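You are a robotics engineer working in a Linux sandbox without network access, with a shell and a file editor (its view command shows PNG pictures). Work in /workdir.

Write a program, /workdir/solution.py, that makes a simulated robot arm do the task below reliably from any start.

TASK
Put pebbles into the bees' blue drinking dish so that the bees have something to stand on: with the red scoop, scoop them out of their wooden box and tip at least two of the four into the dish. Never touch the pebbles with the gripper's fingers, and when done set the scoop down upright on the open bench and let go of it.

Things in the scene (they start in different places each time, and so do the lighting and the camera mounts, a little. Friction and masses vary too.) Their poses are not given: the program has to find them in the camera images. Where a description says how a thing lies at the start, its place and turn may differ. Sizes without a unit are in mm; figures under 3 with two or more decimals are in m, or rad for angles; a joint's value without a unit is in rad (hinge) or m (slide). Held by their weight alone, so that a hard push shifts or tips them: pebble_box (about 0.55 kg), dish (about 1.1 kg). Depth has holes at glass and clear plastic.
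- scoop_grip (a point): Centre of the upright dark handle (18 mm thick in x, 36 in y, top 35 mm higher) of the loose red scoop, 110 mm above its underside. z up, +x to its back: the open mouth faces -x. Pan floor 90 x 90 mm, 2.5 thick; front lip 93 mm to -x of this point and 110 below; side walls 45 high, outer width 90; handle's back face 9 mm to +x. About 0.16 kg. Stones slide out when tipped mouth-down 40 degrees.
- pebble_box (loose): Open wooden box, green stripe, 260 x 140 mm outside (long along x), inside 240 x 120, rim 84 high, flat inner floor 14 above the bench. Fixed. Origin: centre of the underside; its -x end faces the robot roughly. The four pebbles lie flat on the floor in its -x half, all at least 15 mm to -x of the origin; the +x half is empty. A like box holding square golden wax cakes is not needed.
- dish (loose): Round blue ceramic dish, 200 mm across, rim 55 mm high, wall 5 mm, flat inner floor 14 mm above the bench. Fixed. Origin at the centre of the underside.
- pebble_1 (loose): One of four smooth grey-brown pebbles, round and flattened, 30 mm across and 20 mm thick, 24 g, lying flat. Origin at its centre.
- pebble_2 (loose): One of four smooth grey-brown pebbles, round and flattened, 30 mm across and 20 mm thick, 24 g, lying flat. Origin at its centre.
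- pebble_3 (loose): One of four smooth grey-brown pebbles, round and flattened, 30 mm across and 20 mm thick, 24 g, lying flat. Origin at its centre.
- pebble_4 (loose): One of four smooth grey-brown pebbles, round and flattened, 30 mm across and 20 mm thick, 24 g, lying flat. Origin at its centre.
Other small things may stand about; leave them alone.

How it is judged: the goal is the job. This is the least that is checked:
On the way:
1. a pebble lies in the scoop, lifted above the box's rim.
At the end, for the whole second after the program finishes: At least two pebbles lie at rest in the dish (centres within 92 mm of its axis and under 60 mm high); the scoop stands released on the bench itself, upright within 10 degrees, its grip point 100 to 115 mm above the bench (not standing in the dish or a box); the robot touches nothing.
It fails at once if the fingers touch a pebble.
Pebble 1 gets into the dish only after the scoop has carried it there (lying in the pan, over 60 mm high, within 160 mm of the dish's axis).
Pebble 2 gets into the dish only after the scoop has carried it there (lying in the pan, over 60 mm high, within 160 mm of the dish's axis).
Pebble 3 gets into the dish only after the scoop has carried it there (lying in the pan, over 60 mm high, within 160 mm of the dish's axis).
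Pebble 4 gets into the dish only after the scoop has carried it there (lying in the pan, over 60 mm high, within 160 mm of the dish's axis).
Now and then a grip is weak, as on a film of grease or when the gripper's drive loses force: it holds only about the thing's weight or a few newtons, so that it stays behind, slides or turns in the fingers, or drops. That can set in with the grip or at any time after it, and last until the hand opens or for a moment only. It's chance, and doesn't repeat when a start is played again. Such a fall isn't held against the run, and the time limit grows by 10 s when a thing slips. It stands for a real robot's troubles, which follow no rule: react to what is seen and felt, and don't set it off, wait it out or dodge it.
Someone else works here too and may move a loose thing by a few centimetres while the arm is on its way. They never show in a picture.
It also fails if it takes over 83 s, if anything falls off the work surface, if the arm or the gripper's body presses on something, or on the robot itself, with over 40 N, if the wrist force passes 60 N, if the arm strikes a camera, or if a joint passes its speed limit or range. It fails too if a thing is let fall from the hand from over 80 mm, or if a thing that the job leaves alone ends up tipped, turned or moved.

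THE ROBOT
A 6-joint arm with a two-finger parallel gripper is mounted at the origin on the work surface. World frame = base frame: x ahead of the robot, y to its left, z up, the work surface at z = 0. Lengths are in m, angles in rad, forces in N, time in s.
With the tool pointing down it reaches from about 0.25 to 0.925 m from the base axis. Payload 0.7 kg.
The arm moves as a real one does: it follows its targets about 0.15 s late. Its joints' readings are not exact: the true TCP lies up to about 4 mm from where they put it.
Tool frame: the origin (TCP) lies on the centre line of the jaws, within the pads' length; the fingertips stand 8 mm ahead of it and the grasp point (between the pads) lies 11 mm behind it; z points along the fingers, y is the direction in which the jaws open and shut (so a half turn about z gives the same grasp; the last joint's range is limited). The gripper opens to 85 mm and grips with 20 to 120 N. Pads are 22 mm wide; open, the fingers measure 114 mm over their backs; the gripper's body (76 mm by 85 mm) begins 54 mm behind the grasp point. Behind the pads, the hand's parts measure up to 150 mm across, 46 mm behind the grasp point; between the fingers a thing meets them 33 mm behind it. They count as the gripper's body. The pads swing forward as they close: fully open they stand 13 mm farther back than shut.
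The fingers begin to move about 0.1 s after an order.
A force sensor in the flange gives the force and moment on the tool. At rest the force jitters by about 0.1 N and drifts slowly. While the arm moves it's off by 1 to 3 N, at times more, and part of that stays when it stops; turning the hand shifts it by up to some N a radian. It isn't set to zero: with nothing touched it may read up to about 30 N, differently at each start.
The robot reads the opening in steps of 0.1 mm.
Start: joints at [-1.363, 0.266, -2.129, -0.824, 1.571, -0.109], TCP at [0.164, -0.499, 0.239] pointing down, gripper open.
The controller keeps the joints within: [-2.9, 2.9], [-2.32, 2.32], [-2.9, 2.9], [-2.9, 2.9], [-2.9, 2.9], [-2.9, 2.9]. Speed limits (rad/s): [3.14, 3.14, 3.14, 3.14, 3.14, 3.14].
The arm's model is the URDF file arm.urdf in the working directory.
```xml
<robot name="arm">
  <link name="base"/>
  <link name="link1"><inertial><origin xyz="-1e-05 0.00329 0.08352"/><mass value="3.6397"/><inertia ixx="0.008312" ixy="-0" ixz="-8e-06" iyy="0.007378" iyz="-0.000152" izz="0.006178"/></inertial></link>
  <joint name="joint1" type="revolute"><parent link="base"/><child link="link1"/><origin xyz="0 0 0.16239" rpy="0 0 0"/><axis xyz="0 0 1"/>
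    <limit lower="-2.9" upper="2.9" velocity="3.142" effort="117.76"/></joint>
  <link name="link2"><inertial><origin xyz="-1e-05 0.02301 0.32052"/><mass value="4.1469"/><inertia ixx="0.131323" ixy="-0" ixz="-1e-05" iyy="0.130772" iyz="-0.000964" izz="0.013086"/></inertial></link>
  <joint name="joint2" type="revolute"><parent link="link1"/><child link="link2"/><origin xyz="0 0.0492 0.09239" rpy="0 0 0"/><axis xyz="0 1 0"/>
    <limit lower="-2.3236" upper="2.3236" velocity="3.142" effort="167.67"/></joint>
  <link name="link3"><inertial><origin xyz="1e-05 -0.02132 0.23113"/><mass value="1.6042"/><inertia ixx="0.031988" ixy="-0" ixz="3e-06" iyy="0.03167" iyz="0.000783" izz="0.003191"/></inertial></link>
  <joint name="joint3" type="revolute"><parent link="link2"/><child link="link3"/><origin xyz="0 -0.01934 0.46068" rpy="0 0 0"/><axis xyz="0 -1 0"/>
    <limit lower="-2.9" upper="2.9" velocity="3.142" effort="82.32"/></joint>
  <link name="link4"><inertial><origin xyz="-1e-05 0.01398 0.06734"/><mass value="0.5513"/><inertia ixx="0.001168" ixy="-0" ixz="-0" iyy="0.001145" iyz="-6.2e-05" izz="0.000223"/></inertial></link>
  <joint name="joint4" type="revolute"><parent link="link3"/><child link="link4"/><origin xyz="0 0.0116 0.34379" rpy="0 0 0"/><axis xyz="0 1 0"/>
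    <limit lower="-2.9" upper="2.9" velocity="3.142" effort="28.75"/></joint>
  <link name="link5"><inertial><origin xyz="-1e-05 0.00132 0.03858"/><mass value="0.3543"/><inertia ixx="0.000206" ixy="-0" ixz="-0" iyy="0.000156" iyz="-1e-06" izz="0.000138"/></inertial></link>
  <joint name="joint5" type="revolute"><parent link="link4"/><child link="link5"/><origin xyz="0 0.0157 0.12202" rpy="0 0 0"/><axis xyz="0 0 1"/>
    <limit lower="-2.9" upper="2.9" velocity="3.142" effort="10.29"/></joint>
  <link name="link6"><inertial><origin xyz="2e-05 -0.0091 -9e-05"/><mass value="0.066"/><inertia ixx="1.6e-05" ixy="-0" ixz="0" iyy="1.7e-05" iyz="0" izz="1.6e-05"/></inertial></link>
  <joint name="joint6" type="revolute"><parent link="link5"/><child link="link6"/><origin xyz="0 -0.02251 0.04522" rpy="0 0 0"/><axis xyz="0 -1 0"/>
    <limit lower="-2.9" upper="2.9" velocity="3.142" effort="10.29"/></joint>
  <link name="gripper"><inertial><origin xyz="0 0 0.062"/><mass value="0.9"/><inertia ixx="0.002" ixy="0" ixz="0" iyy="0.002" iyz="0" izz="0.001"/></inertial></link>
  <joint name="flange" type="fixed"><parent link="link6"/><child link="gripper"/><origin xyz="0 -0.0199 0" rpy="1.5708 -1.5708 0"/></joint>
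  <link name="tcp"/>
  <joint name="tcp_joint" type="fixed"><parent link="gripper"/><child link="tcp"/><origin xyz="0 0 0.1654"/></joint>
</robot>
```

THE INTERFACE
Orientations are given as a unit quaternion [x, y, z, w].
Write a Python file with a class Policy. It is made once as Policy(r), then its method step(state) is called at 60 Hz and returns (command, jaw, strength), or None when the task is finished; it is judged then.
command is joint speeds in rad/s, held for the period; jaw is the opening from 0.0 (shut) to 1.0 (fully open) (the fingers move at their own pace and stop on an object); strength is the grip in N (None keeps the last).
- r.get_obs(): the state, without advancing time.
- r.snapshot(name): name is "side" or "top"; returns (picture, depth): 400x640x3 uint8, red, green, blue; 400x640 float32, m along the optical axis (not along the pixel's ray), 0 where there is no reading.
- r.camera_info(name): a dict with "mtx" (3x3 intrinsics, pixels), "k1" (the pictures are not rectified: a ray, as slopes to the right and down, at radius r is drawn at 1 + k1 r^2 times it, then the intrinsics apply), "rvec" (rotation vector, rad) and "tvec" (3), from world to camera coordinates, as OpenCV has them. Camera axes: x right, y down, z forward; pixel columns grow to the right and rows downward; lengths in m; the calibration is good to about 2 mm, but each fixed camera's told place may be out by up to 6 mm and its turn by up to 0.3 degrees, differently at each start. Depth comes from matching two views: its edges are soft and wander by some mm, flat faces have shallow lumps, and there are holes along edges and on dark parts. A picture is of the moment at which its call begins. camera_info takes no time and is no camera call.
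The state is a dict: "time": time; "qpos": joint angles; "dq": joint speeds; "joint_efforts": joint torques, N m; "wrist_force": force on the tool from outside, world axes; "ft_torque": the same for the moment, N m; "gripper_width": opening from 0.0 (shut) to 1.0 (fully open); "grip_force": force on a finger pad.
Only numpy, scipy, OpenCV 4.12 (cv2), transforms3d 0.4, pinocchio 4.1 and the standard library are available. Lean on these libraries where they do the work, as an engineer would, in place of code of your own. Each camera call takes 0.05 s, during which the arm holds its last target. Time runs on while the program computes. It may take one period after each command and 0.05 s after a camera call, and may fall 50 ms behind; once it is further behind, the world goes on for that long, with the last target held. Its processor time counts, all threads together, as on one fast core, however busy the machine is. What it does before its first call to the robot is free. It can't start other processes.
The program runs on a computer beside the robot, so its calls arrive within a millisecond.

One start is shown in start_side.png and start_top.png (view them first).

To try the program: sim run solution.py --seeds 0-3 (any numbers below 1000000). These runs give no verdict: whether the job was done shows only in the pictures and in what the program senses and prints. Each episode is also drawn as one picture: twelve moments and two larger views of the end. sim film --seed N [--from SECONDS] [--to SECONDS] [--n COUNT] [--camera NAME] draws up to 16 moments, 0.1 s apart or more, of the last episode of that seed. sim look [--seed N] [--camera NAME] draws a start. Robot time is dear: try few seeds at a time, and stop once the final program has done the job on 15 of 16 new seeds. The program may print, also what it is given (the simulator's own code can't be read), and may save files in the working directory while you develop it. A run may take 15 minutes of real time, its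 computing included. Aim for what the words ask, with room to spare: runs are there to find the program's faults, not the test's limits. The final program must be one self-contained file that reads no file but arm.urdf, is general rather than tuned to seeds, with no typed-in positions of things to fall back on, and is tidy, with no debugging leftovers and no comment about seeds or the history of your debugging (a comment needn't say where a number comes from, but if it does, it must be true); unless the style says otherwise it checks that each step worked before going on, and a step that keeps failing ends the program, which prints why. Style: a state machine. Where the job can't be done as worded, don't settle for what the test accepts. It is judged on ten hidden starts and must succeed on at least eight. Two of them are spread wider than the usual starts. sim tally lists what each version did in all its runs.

View /workdir/start_side.png

View /workdir/start_top.png

```bash
cd /workdir; ls -la; sim --help; sim run --help; sim look --help; sim film --help; nproc; python -V
```

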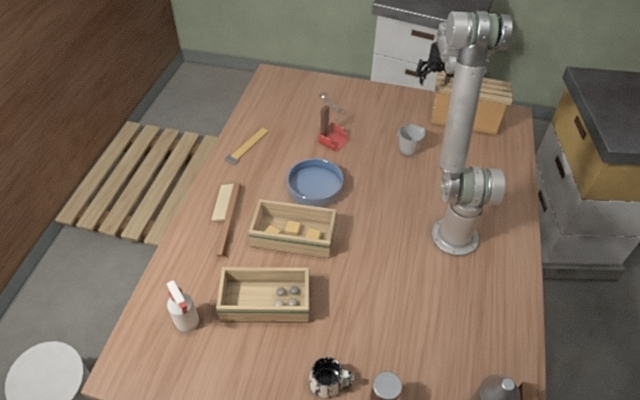

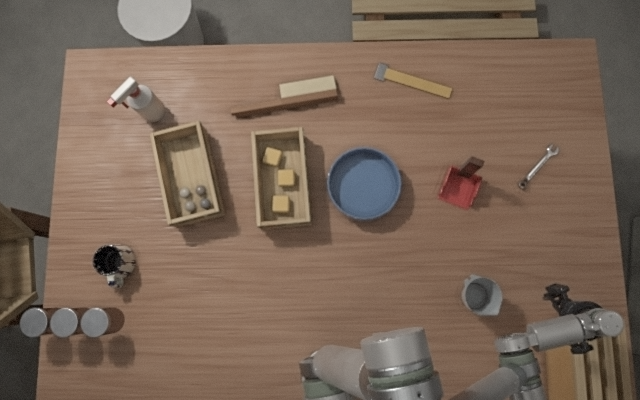

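```text
total 680
drwxr-xr-x  3 agent agent   4096 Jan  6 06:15 .
drwxr-xr-x 23 root  root    4096 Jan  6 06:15 ..
-rw-r--r--  1 agent agent   3029 Jan  1  1970 arm.urdf
drwxr-xr-x  2 agent agent   4096 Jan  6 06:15 pics
-rw-r--r--  1 agent agent 339302 Jan  1  1970 start_side.png
-rw-r--r--  1 agent agent 339252 Jan  1  1970 start_top.png
usage: sim [-h] {run,look,film,tally} ...

positional arguments:
  {run,look,film,tally}

options:
  -h, --help            show this help message and exit
usage: sim run [-h] [--seeds SEEDS] [--film] program

positional arguments:
  program

options:
  -h, --help     show this help message and exit
  --seeds SEEDS
  --film
usage: sim look [-h] [--seed SEED] [--camera CAMERA]

options:
  -h, --help       show this help message and exit
  --seed SEED
  --camera CAMERA
usage: sim film [-h] [--seed SEED] [--from START] [--to STOP] [--n N]
                [--camera CAMERA]

options:
  -h, --help       show this help message and exit
  --seed SEED
  --from START
  --to STOP
  --n N
  --camera CAMERA
4
Python 3.13.15
```

```bash
cd /workdir; cat arm.urdf | head -5; mkdir -p data; cat > grab.py <<'E'
import numpy as np, pickle, os, time
class Policy:
    def __init__(s, r):
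        s.r=r
    def step(s, st):
        d={'st':st}
        for n in ('top','side'):
            d[n]=[s.r.snapshot(n) for _ in range(3)]
            d[n+'_i']=s.r.camera_info(n)
        k=len(os.listdir('/workdir/data'))
        pickle.dump(d,open(f'/workdir/data/s{k}.pkl','wb'))
        print(k, st, d['top_i'], d['side_i'])
        return None
E
time sim run grab.py --seeds 0-0; ls data pics; sim tally
```

```text
<robot name="arm">
  <link name="base"/>
  <link name="link1"><inertial><origin xyz="-1e-05 0.00329 0.08352"/><mass value="3.6397"/><inertia ixx="0.008312" ixy="-0" ixz="-8e-06" iyy="0.007378" iyz="-0.000152" izz="0.006178"/></inertial></link>
  <joint name="joint1" type="revolute"><parent link="base"/><child link="link1"/><origin xyz="0 0 0.16239" rpy="0 0 0"/><axis xyz="0 0 1"/>
    <limit lower="-2.9" upper="2.9" velocity="3.142" effort="117.76"/></joint>
seed 0: ran (1.6 s)
  peaks (forces smoothed over 0.04 s; joint_speed as a share of its limit): {'wrist_N': 0.02, 'joint_speed': 0.0}
  printed:
    0 {'time': 0.0, 'qpos': array([-1.36310444,  0.26620666, -2.12905561, -0.82313246,  1.57080034,
           -0.10911113]), 'dq': array([ 0.00061013, -0.00032521, -0.00110637, -0.0001391 , -0.00096132,
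           -0.00034123]), 'joint_efforts': array([ 4.86909508e-03, -1.67382050e+01,  1.13071161e+01, -2.52145466e+00,
           -2.20961626e-03,  3.01353269e-03]), 'wrist_force': array([ 2.83471412,  5.2840297 , -8.84026921]), 'ft_torque': array([ 0.17704266, -0.01306557,  0.05043471]), 'grip_force': 0.0, 'gripper_width': 0.9997189695550351} {'mtx': array([[513.32974015,   0.        , 323.79347849],
           [  0.        , 513.32974015, 192.9214937 ],
           [  0.        ,   0.        ,   1.        ]]), 'k1': -0.03614201125737924, 'rvec': array([ 2.0852379 , -2.13385678,  0.22457811]), 'tvec': array([-5.46796488e-04,  5.05625963e-01,  1.31345213e+00])} {'mtx': array([[500.6794268 ,   0.        , 317.00069649],
           [  0.        , 500.6794268 , 197.50363785],
           [  0.        ,   0.        ,   1.        ]]), 'k1': -0.1141009585809767, 'rvec': array([ 0.38427771, -2.82303069,  1.11110531]), 'tvec': array([0.47522464, 0.16539437, 1.65301448])}
1 run
data:
s0.pkl

pics:
version 1, grab.py: 1 runs, on seeds 0; peak wrist force 0 N, highest fall 0 mm, largest shift of a thing to be left alone 0 mm
The program as it stands hasn't run.

real	0m12.995s
user	0m0.036s
sys	0m0.004s
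```

```bash
cd /workdir; sed -i 's/print(k, st.*/print(k)/' grab.py; time sim run grab.py --seeds 1-15 | grep -v -e peaks -e printed | tr '\n' ' '; ls pics
cat > mont.py <<'E'
import pickle,cv2,numpy as np
for n in ('top','side'):
  for b in range(2):
    ims=[pickle.load(open(f'data/s{k}.pkl','rb'))[n][0][0][:,:,::-1] for k in range(8*b,8*b+8)]+[np.zeros((400,640,3),np.uint8)]
    cv2.imwrite(f'm_{n}{b}.png',np.vstack([np.hstack(ims[i*3:i*3+3]) for i in range(3)]))
E
python mont.py
```

View /workdir/m_top0.png

View /workdir/m_top1.png

View /workdir/m_side0.png

```text
seed 1: ran (1.6 s)     1 seed 2: ran (1.6 s)     4 seed 3: ran (1.6 s)     3 seed 4: ran (1.6 s)     2 seed 5: ran (1.6 s)     5 seed 6: ran (1.6 s)     7 seed 7: ran (1.6 s)     6 seed 8: ran (1.6 s)     8 seed 9: ran (1.6 s)     9 seed 10: ran (1.6 s)     10 seed 11: ran (1.6 s)     11 seed 12: ran (1.6 s)     12 seed 13: ran (1.6 s)     13 seed 14: ran (1.6 s)     14 seed 15: ran (1.6 s)     15 15 run 

real	1m12.054s
user	0m0.056s
sys	0m0.008s
```

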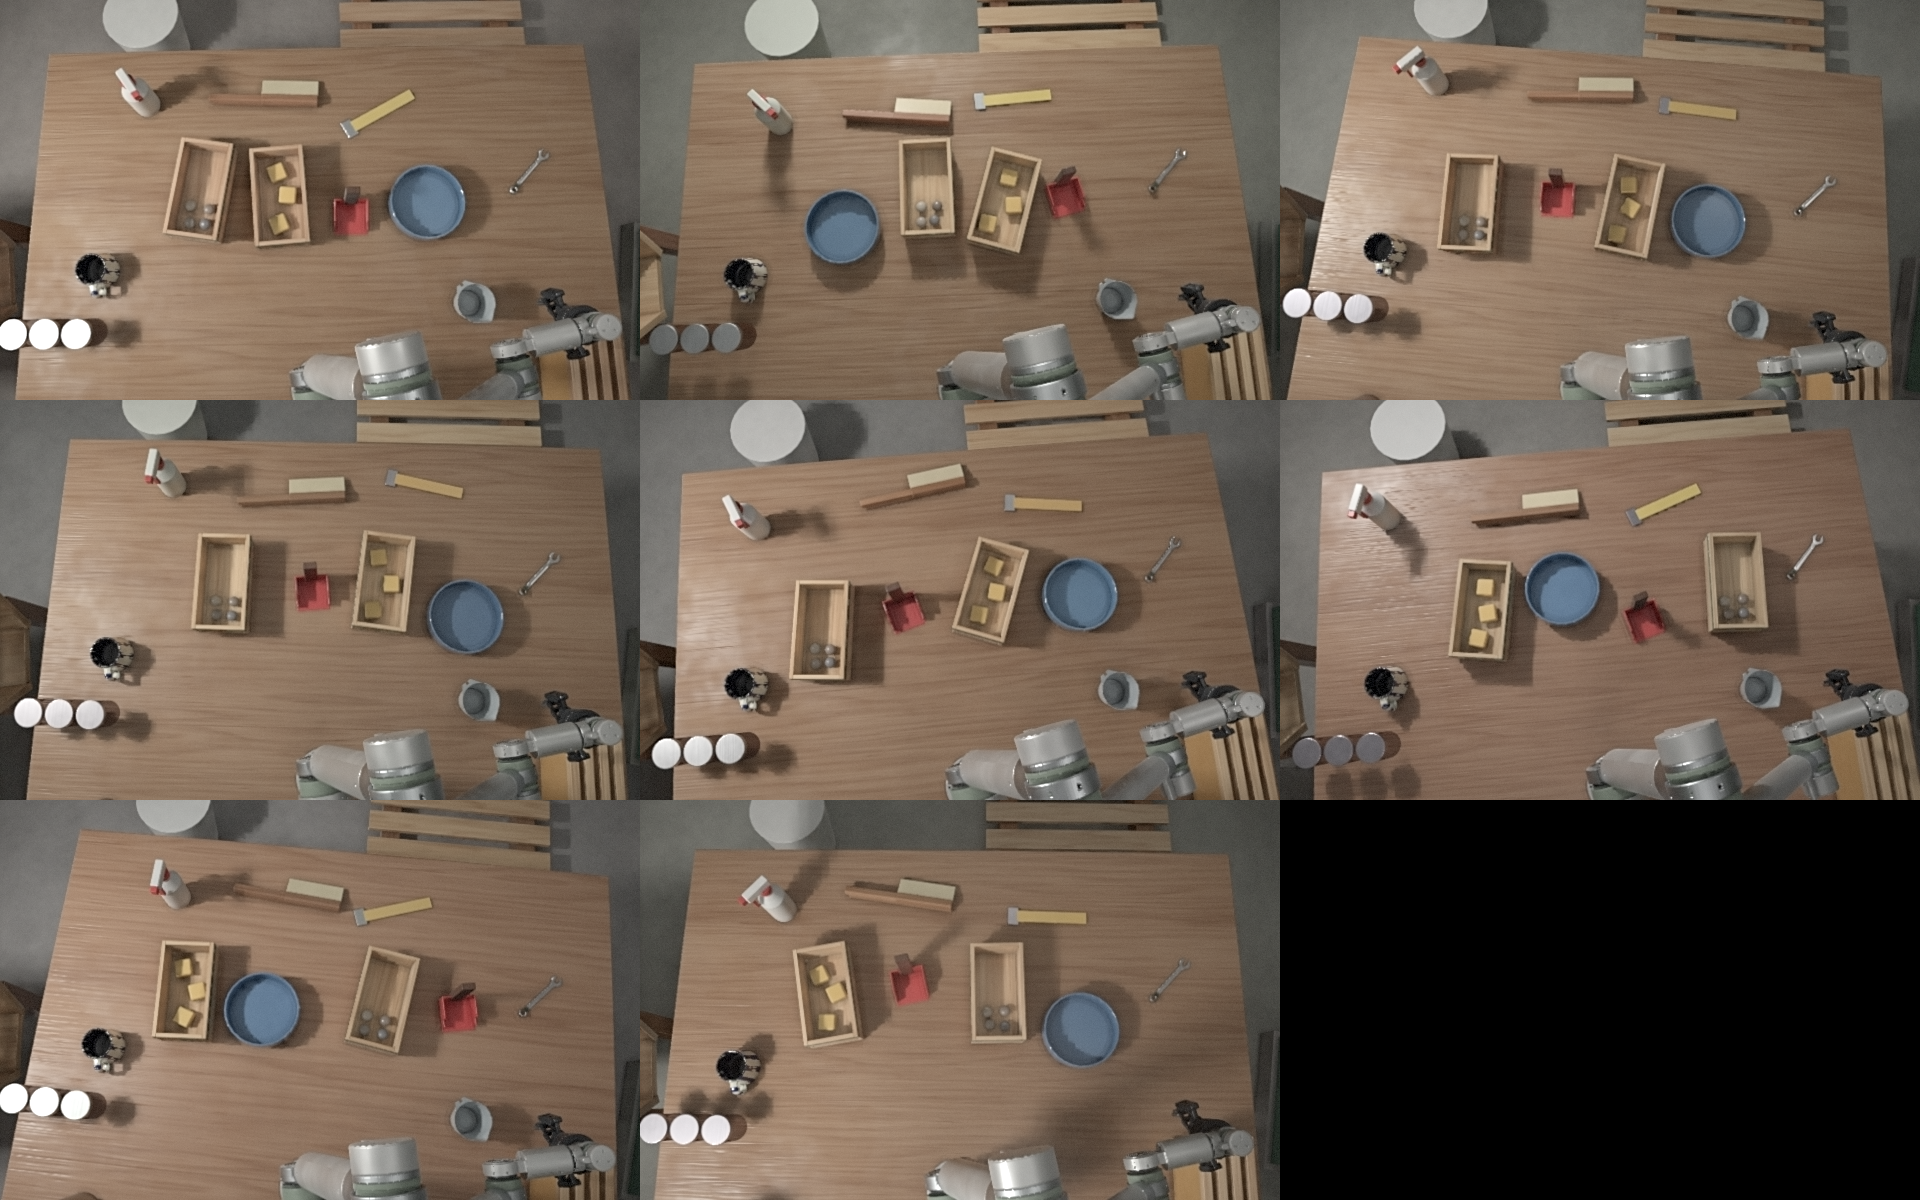

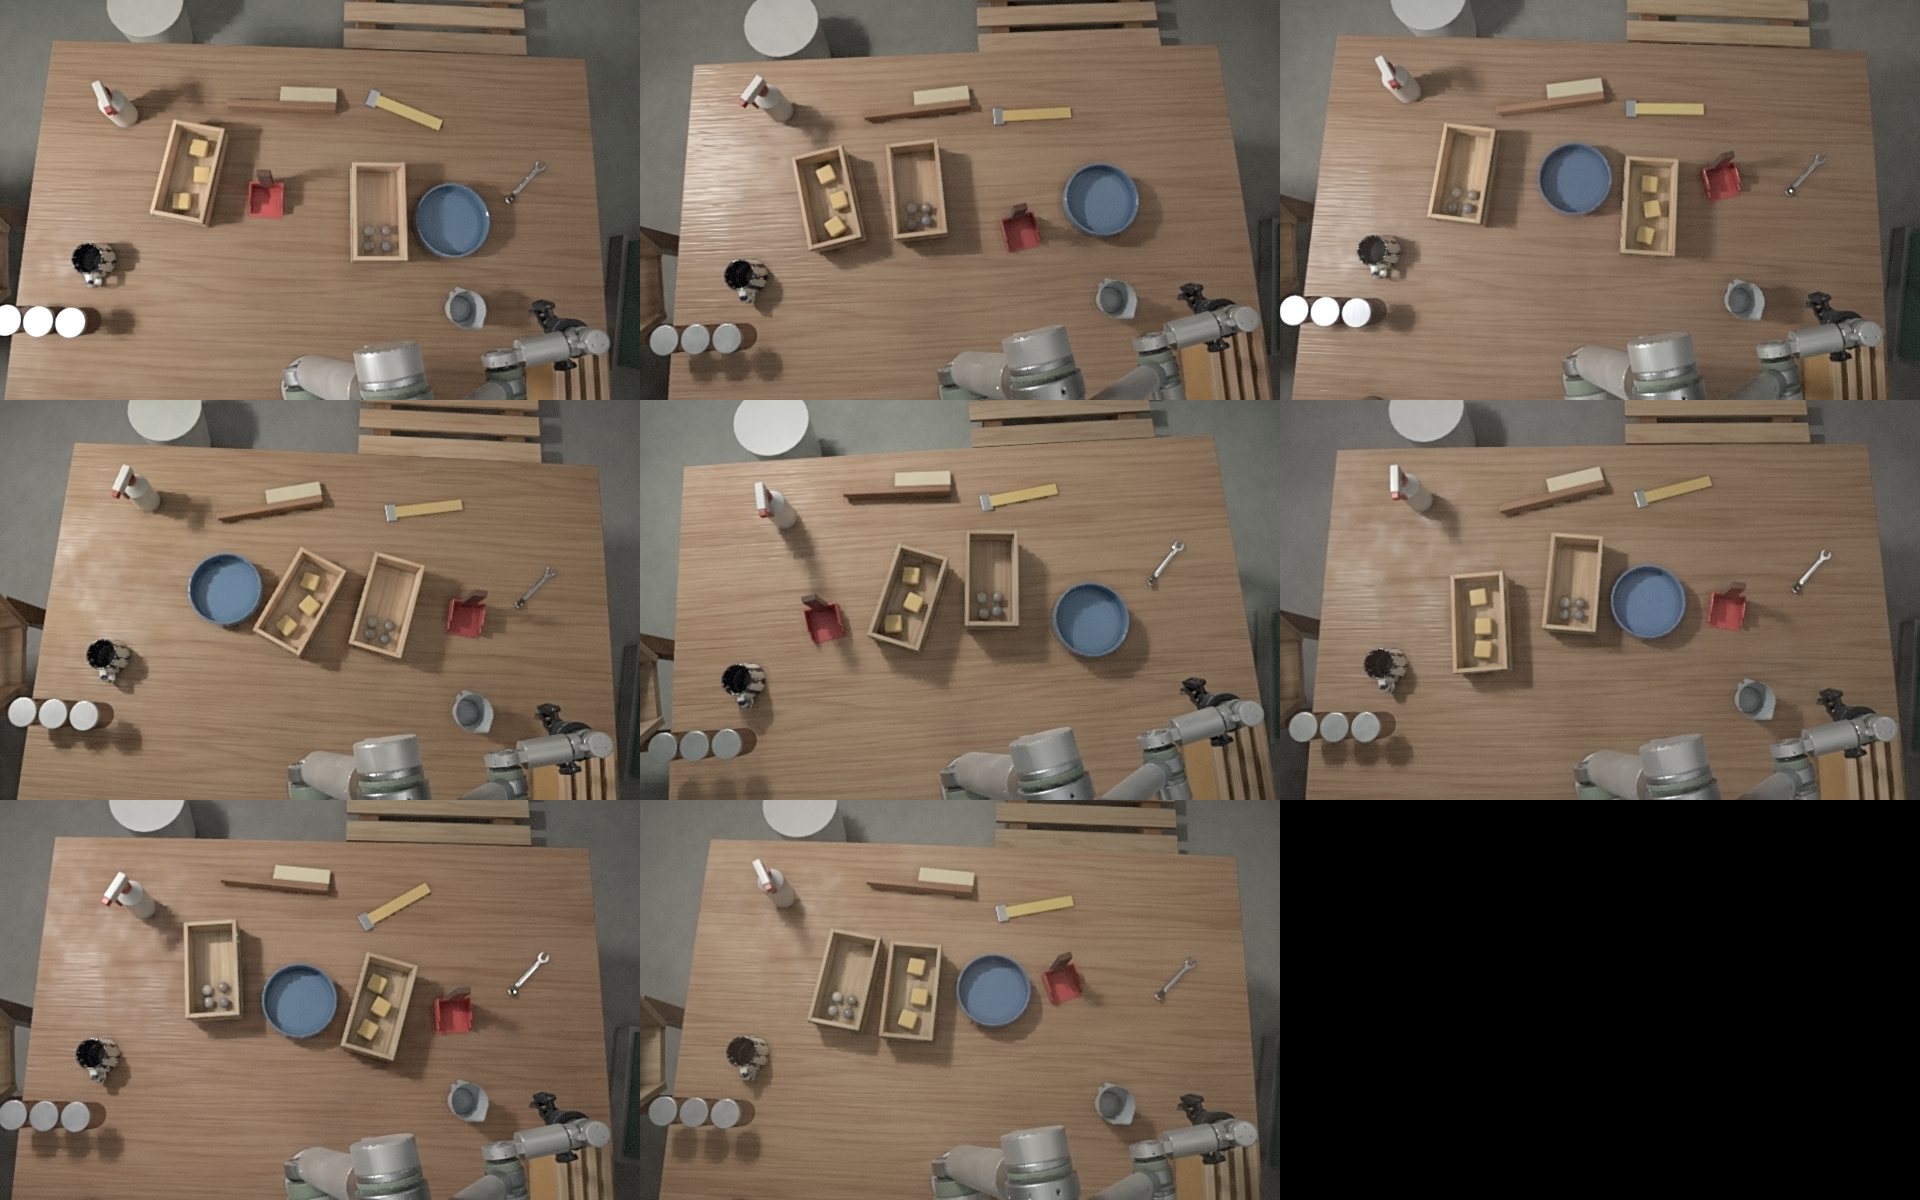

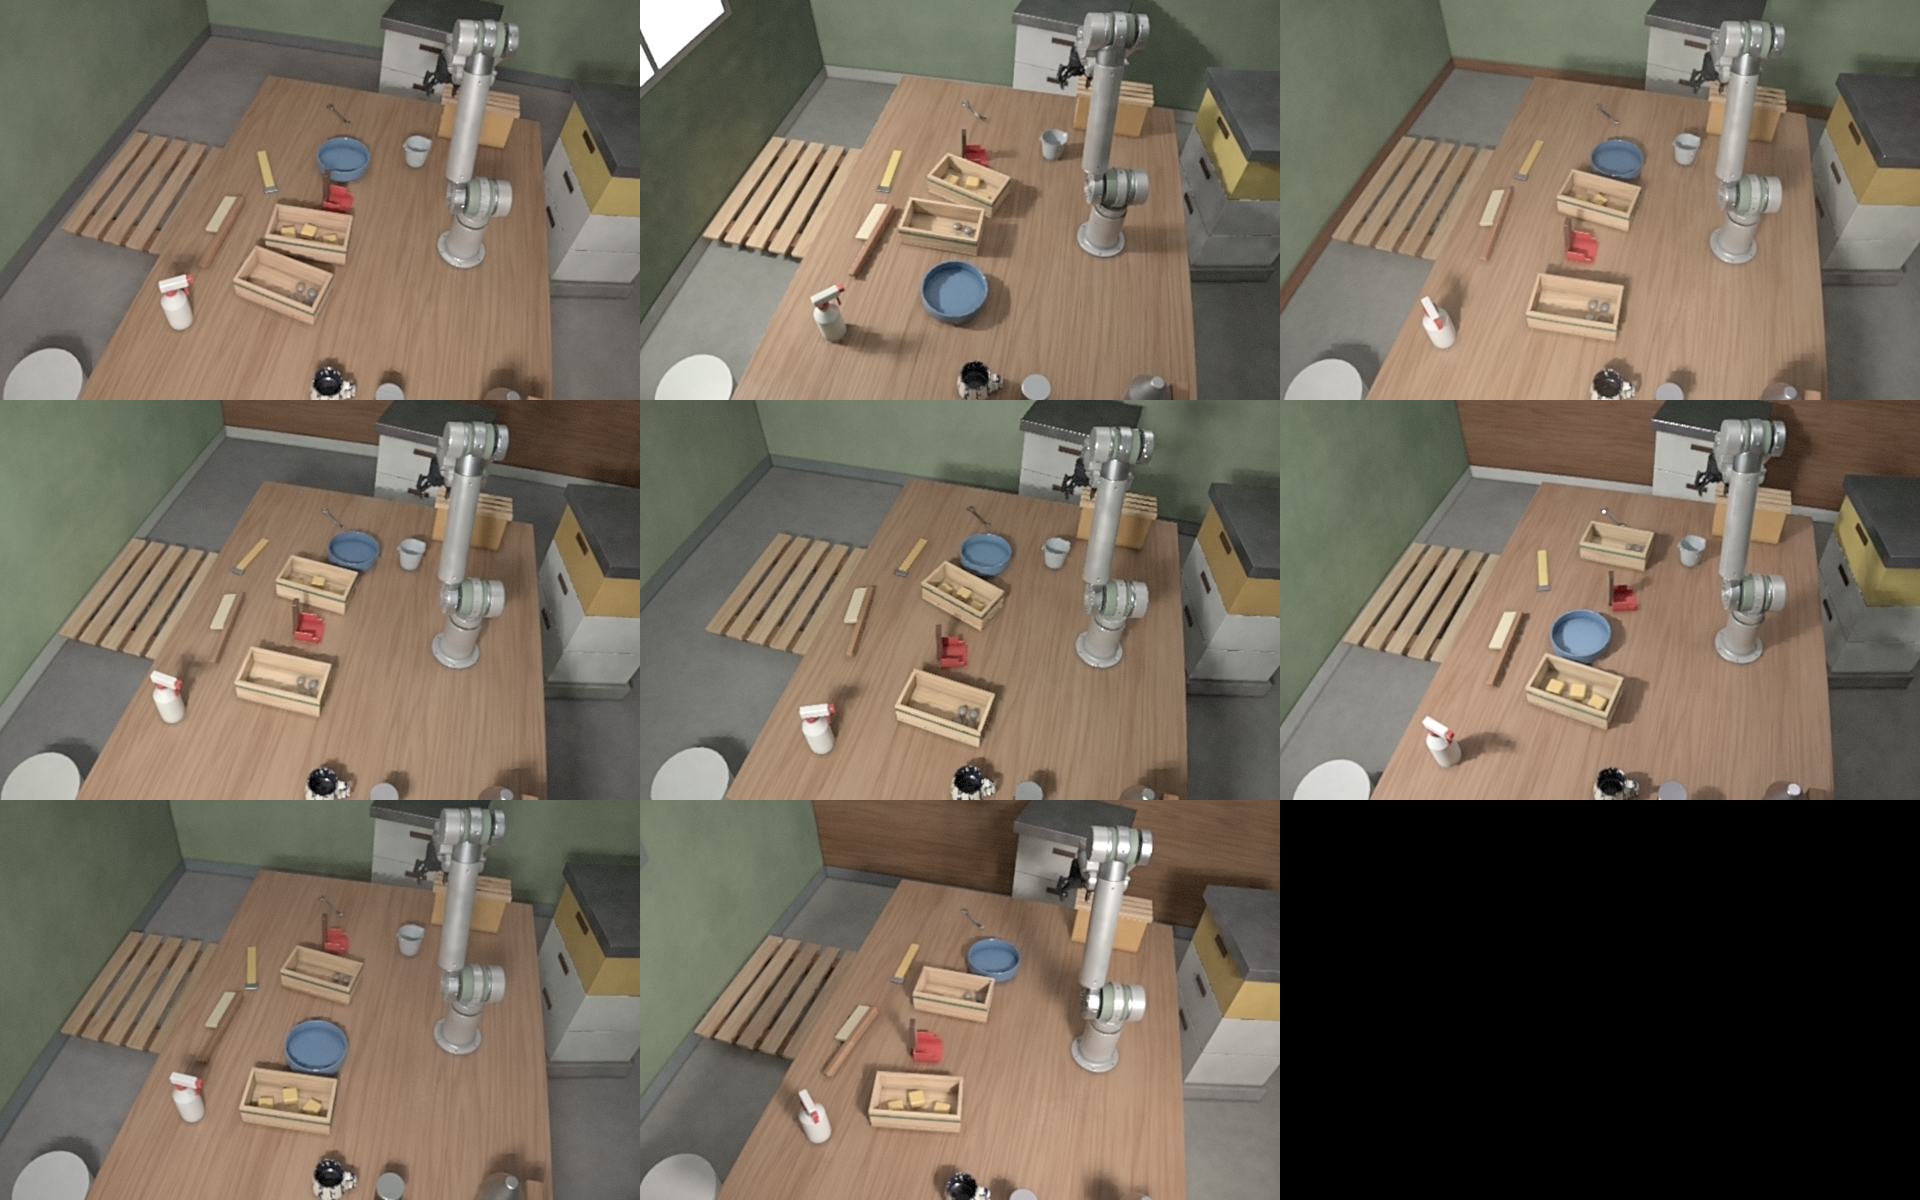

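```bash
cd /workdir/data; mv s2.pkl t; mv s4.pkl s2.pkl; mv t s4.pkl; mv s6.pkl t; mv s7.pkl s6.pkl; mv t s7.pkl; cd ..
cat > cl.py <<'E'
import pickle,cv2,numpy as np
def cloud(info,depth):
    v,u=np.mgrid[:400,:640]
    p=cv2.undistortPoints(np.stack([u,v],-1).reshape(-1,1,2).astype(np.float32),info['mtx'],np.array([info['k1'],0,0,0])).reshape(400,640,2)
    R=cv2.Rodrigues(info['rvec'])[0]
    P=np.dstack([p,np.ones((400,640))])*depth[...,None]
    return (P-info['tvec'])@R, -R.T@info['tvec']
if __name__=='__main__':
  d=pickle.load(open('data/s0.pkl','rb'))
  out=[]
  for n,sl in (('top',np.s_[120:260,150:480]),('side',np.s_[130:330,200:400])):
    im,dep=d[n][0]
    P,c=cloud(d[n+'_i'],dep); print(c, np.std((d[n][1][1]-dep)[sl][(dep>0)[sl]&(d[n][1][1]>0)[sl]]), np.std(d[n][1][0].astype(float)-im))
    z=cv2.applyColorMap(np.clip((P[...,2]+.01)/.16*255,0,255).astype(np.uint8),cv2.COLORMAP_TURBO); z[dep==0]=0
    o=np.vstack([im[sl][:,:,::-1],z[sl]]) if n=='top' else np.hstack([im[sl][:,:,::-1],z[sl]])
    cv2.imwrite(f'z_{n}.png',cv2.resize(o,None,fx=4,fy=4,interpolation=cv2.INTER_NEAREST))
    m=(dep>0)&(abs(P[...,2])<.015)&(P[...,0]>0.2)&(P[...,0]<.8)&(abs(P[...,1])<.6)
    A=np.c_[P[m][:,:2],np.ones(m.sum())];w=np.linalg.lstsq(A,P[m][:,2],rcond=None)[0];print(w,np.std(A@w-P[m][:,2]))
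E
python cl.py
```

View /workdir/z_top.png

View /workdir/z_side.png

```text
[ 0.21789788 -0.00865795  1.39041719] 0.0056157243 2.813123485072631
[ 0.00065236  0.00167861 -0.0013837 ] 0.00530310331082305
[0.21387519 1.09749999 1.31734649] 0.008131701 2.6190851313863295
[ 0.00029794 -0.00070535 -0.00681229] 0.006566596217704186
```

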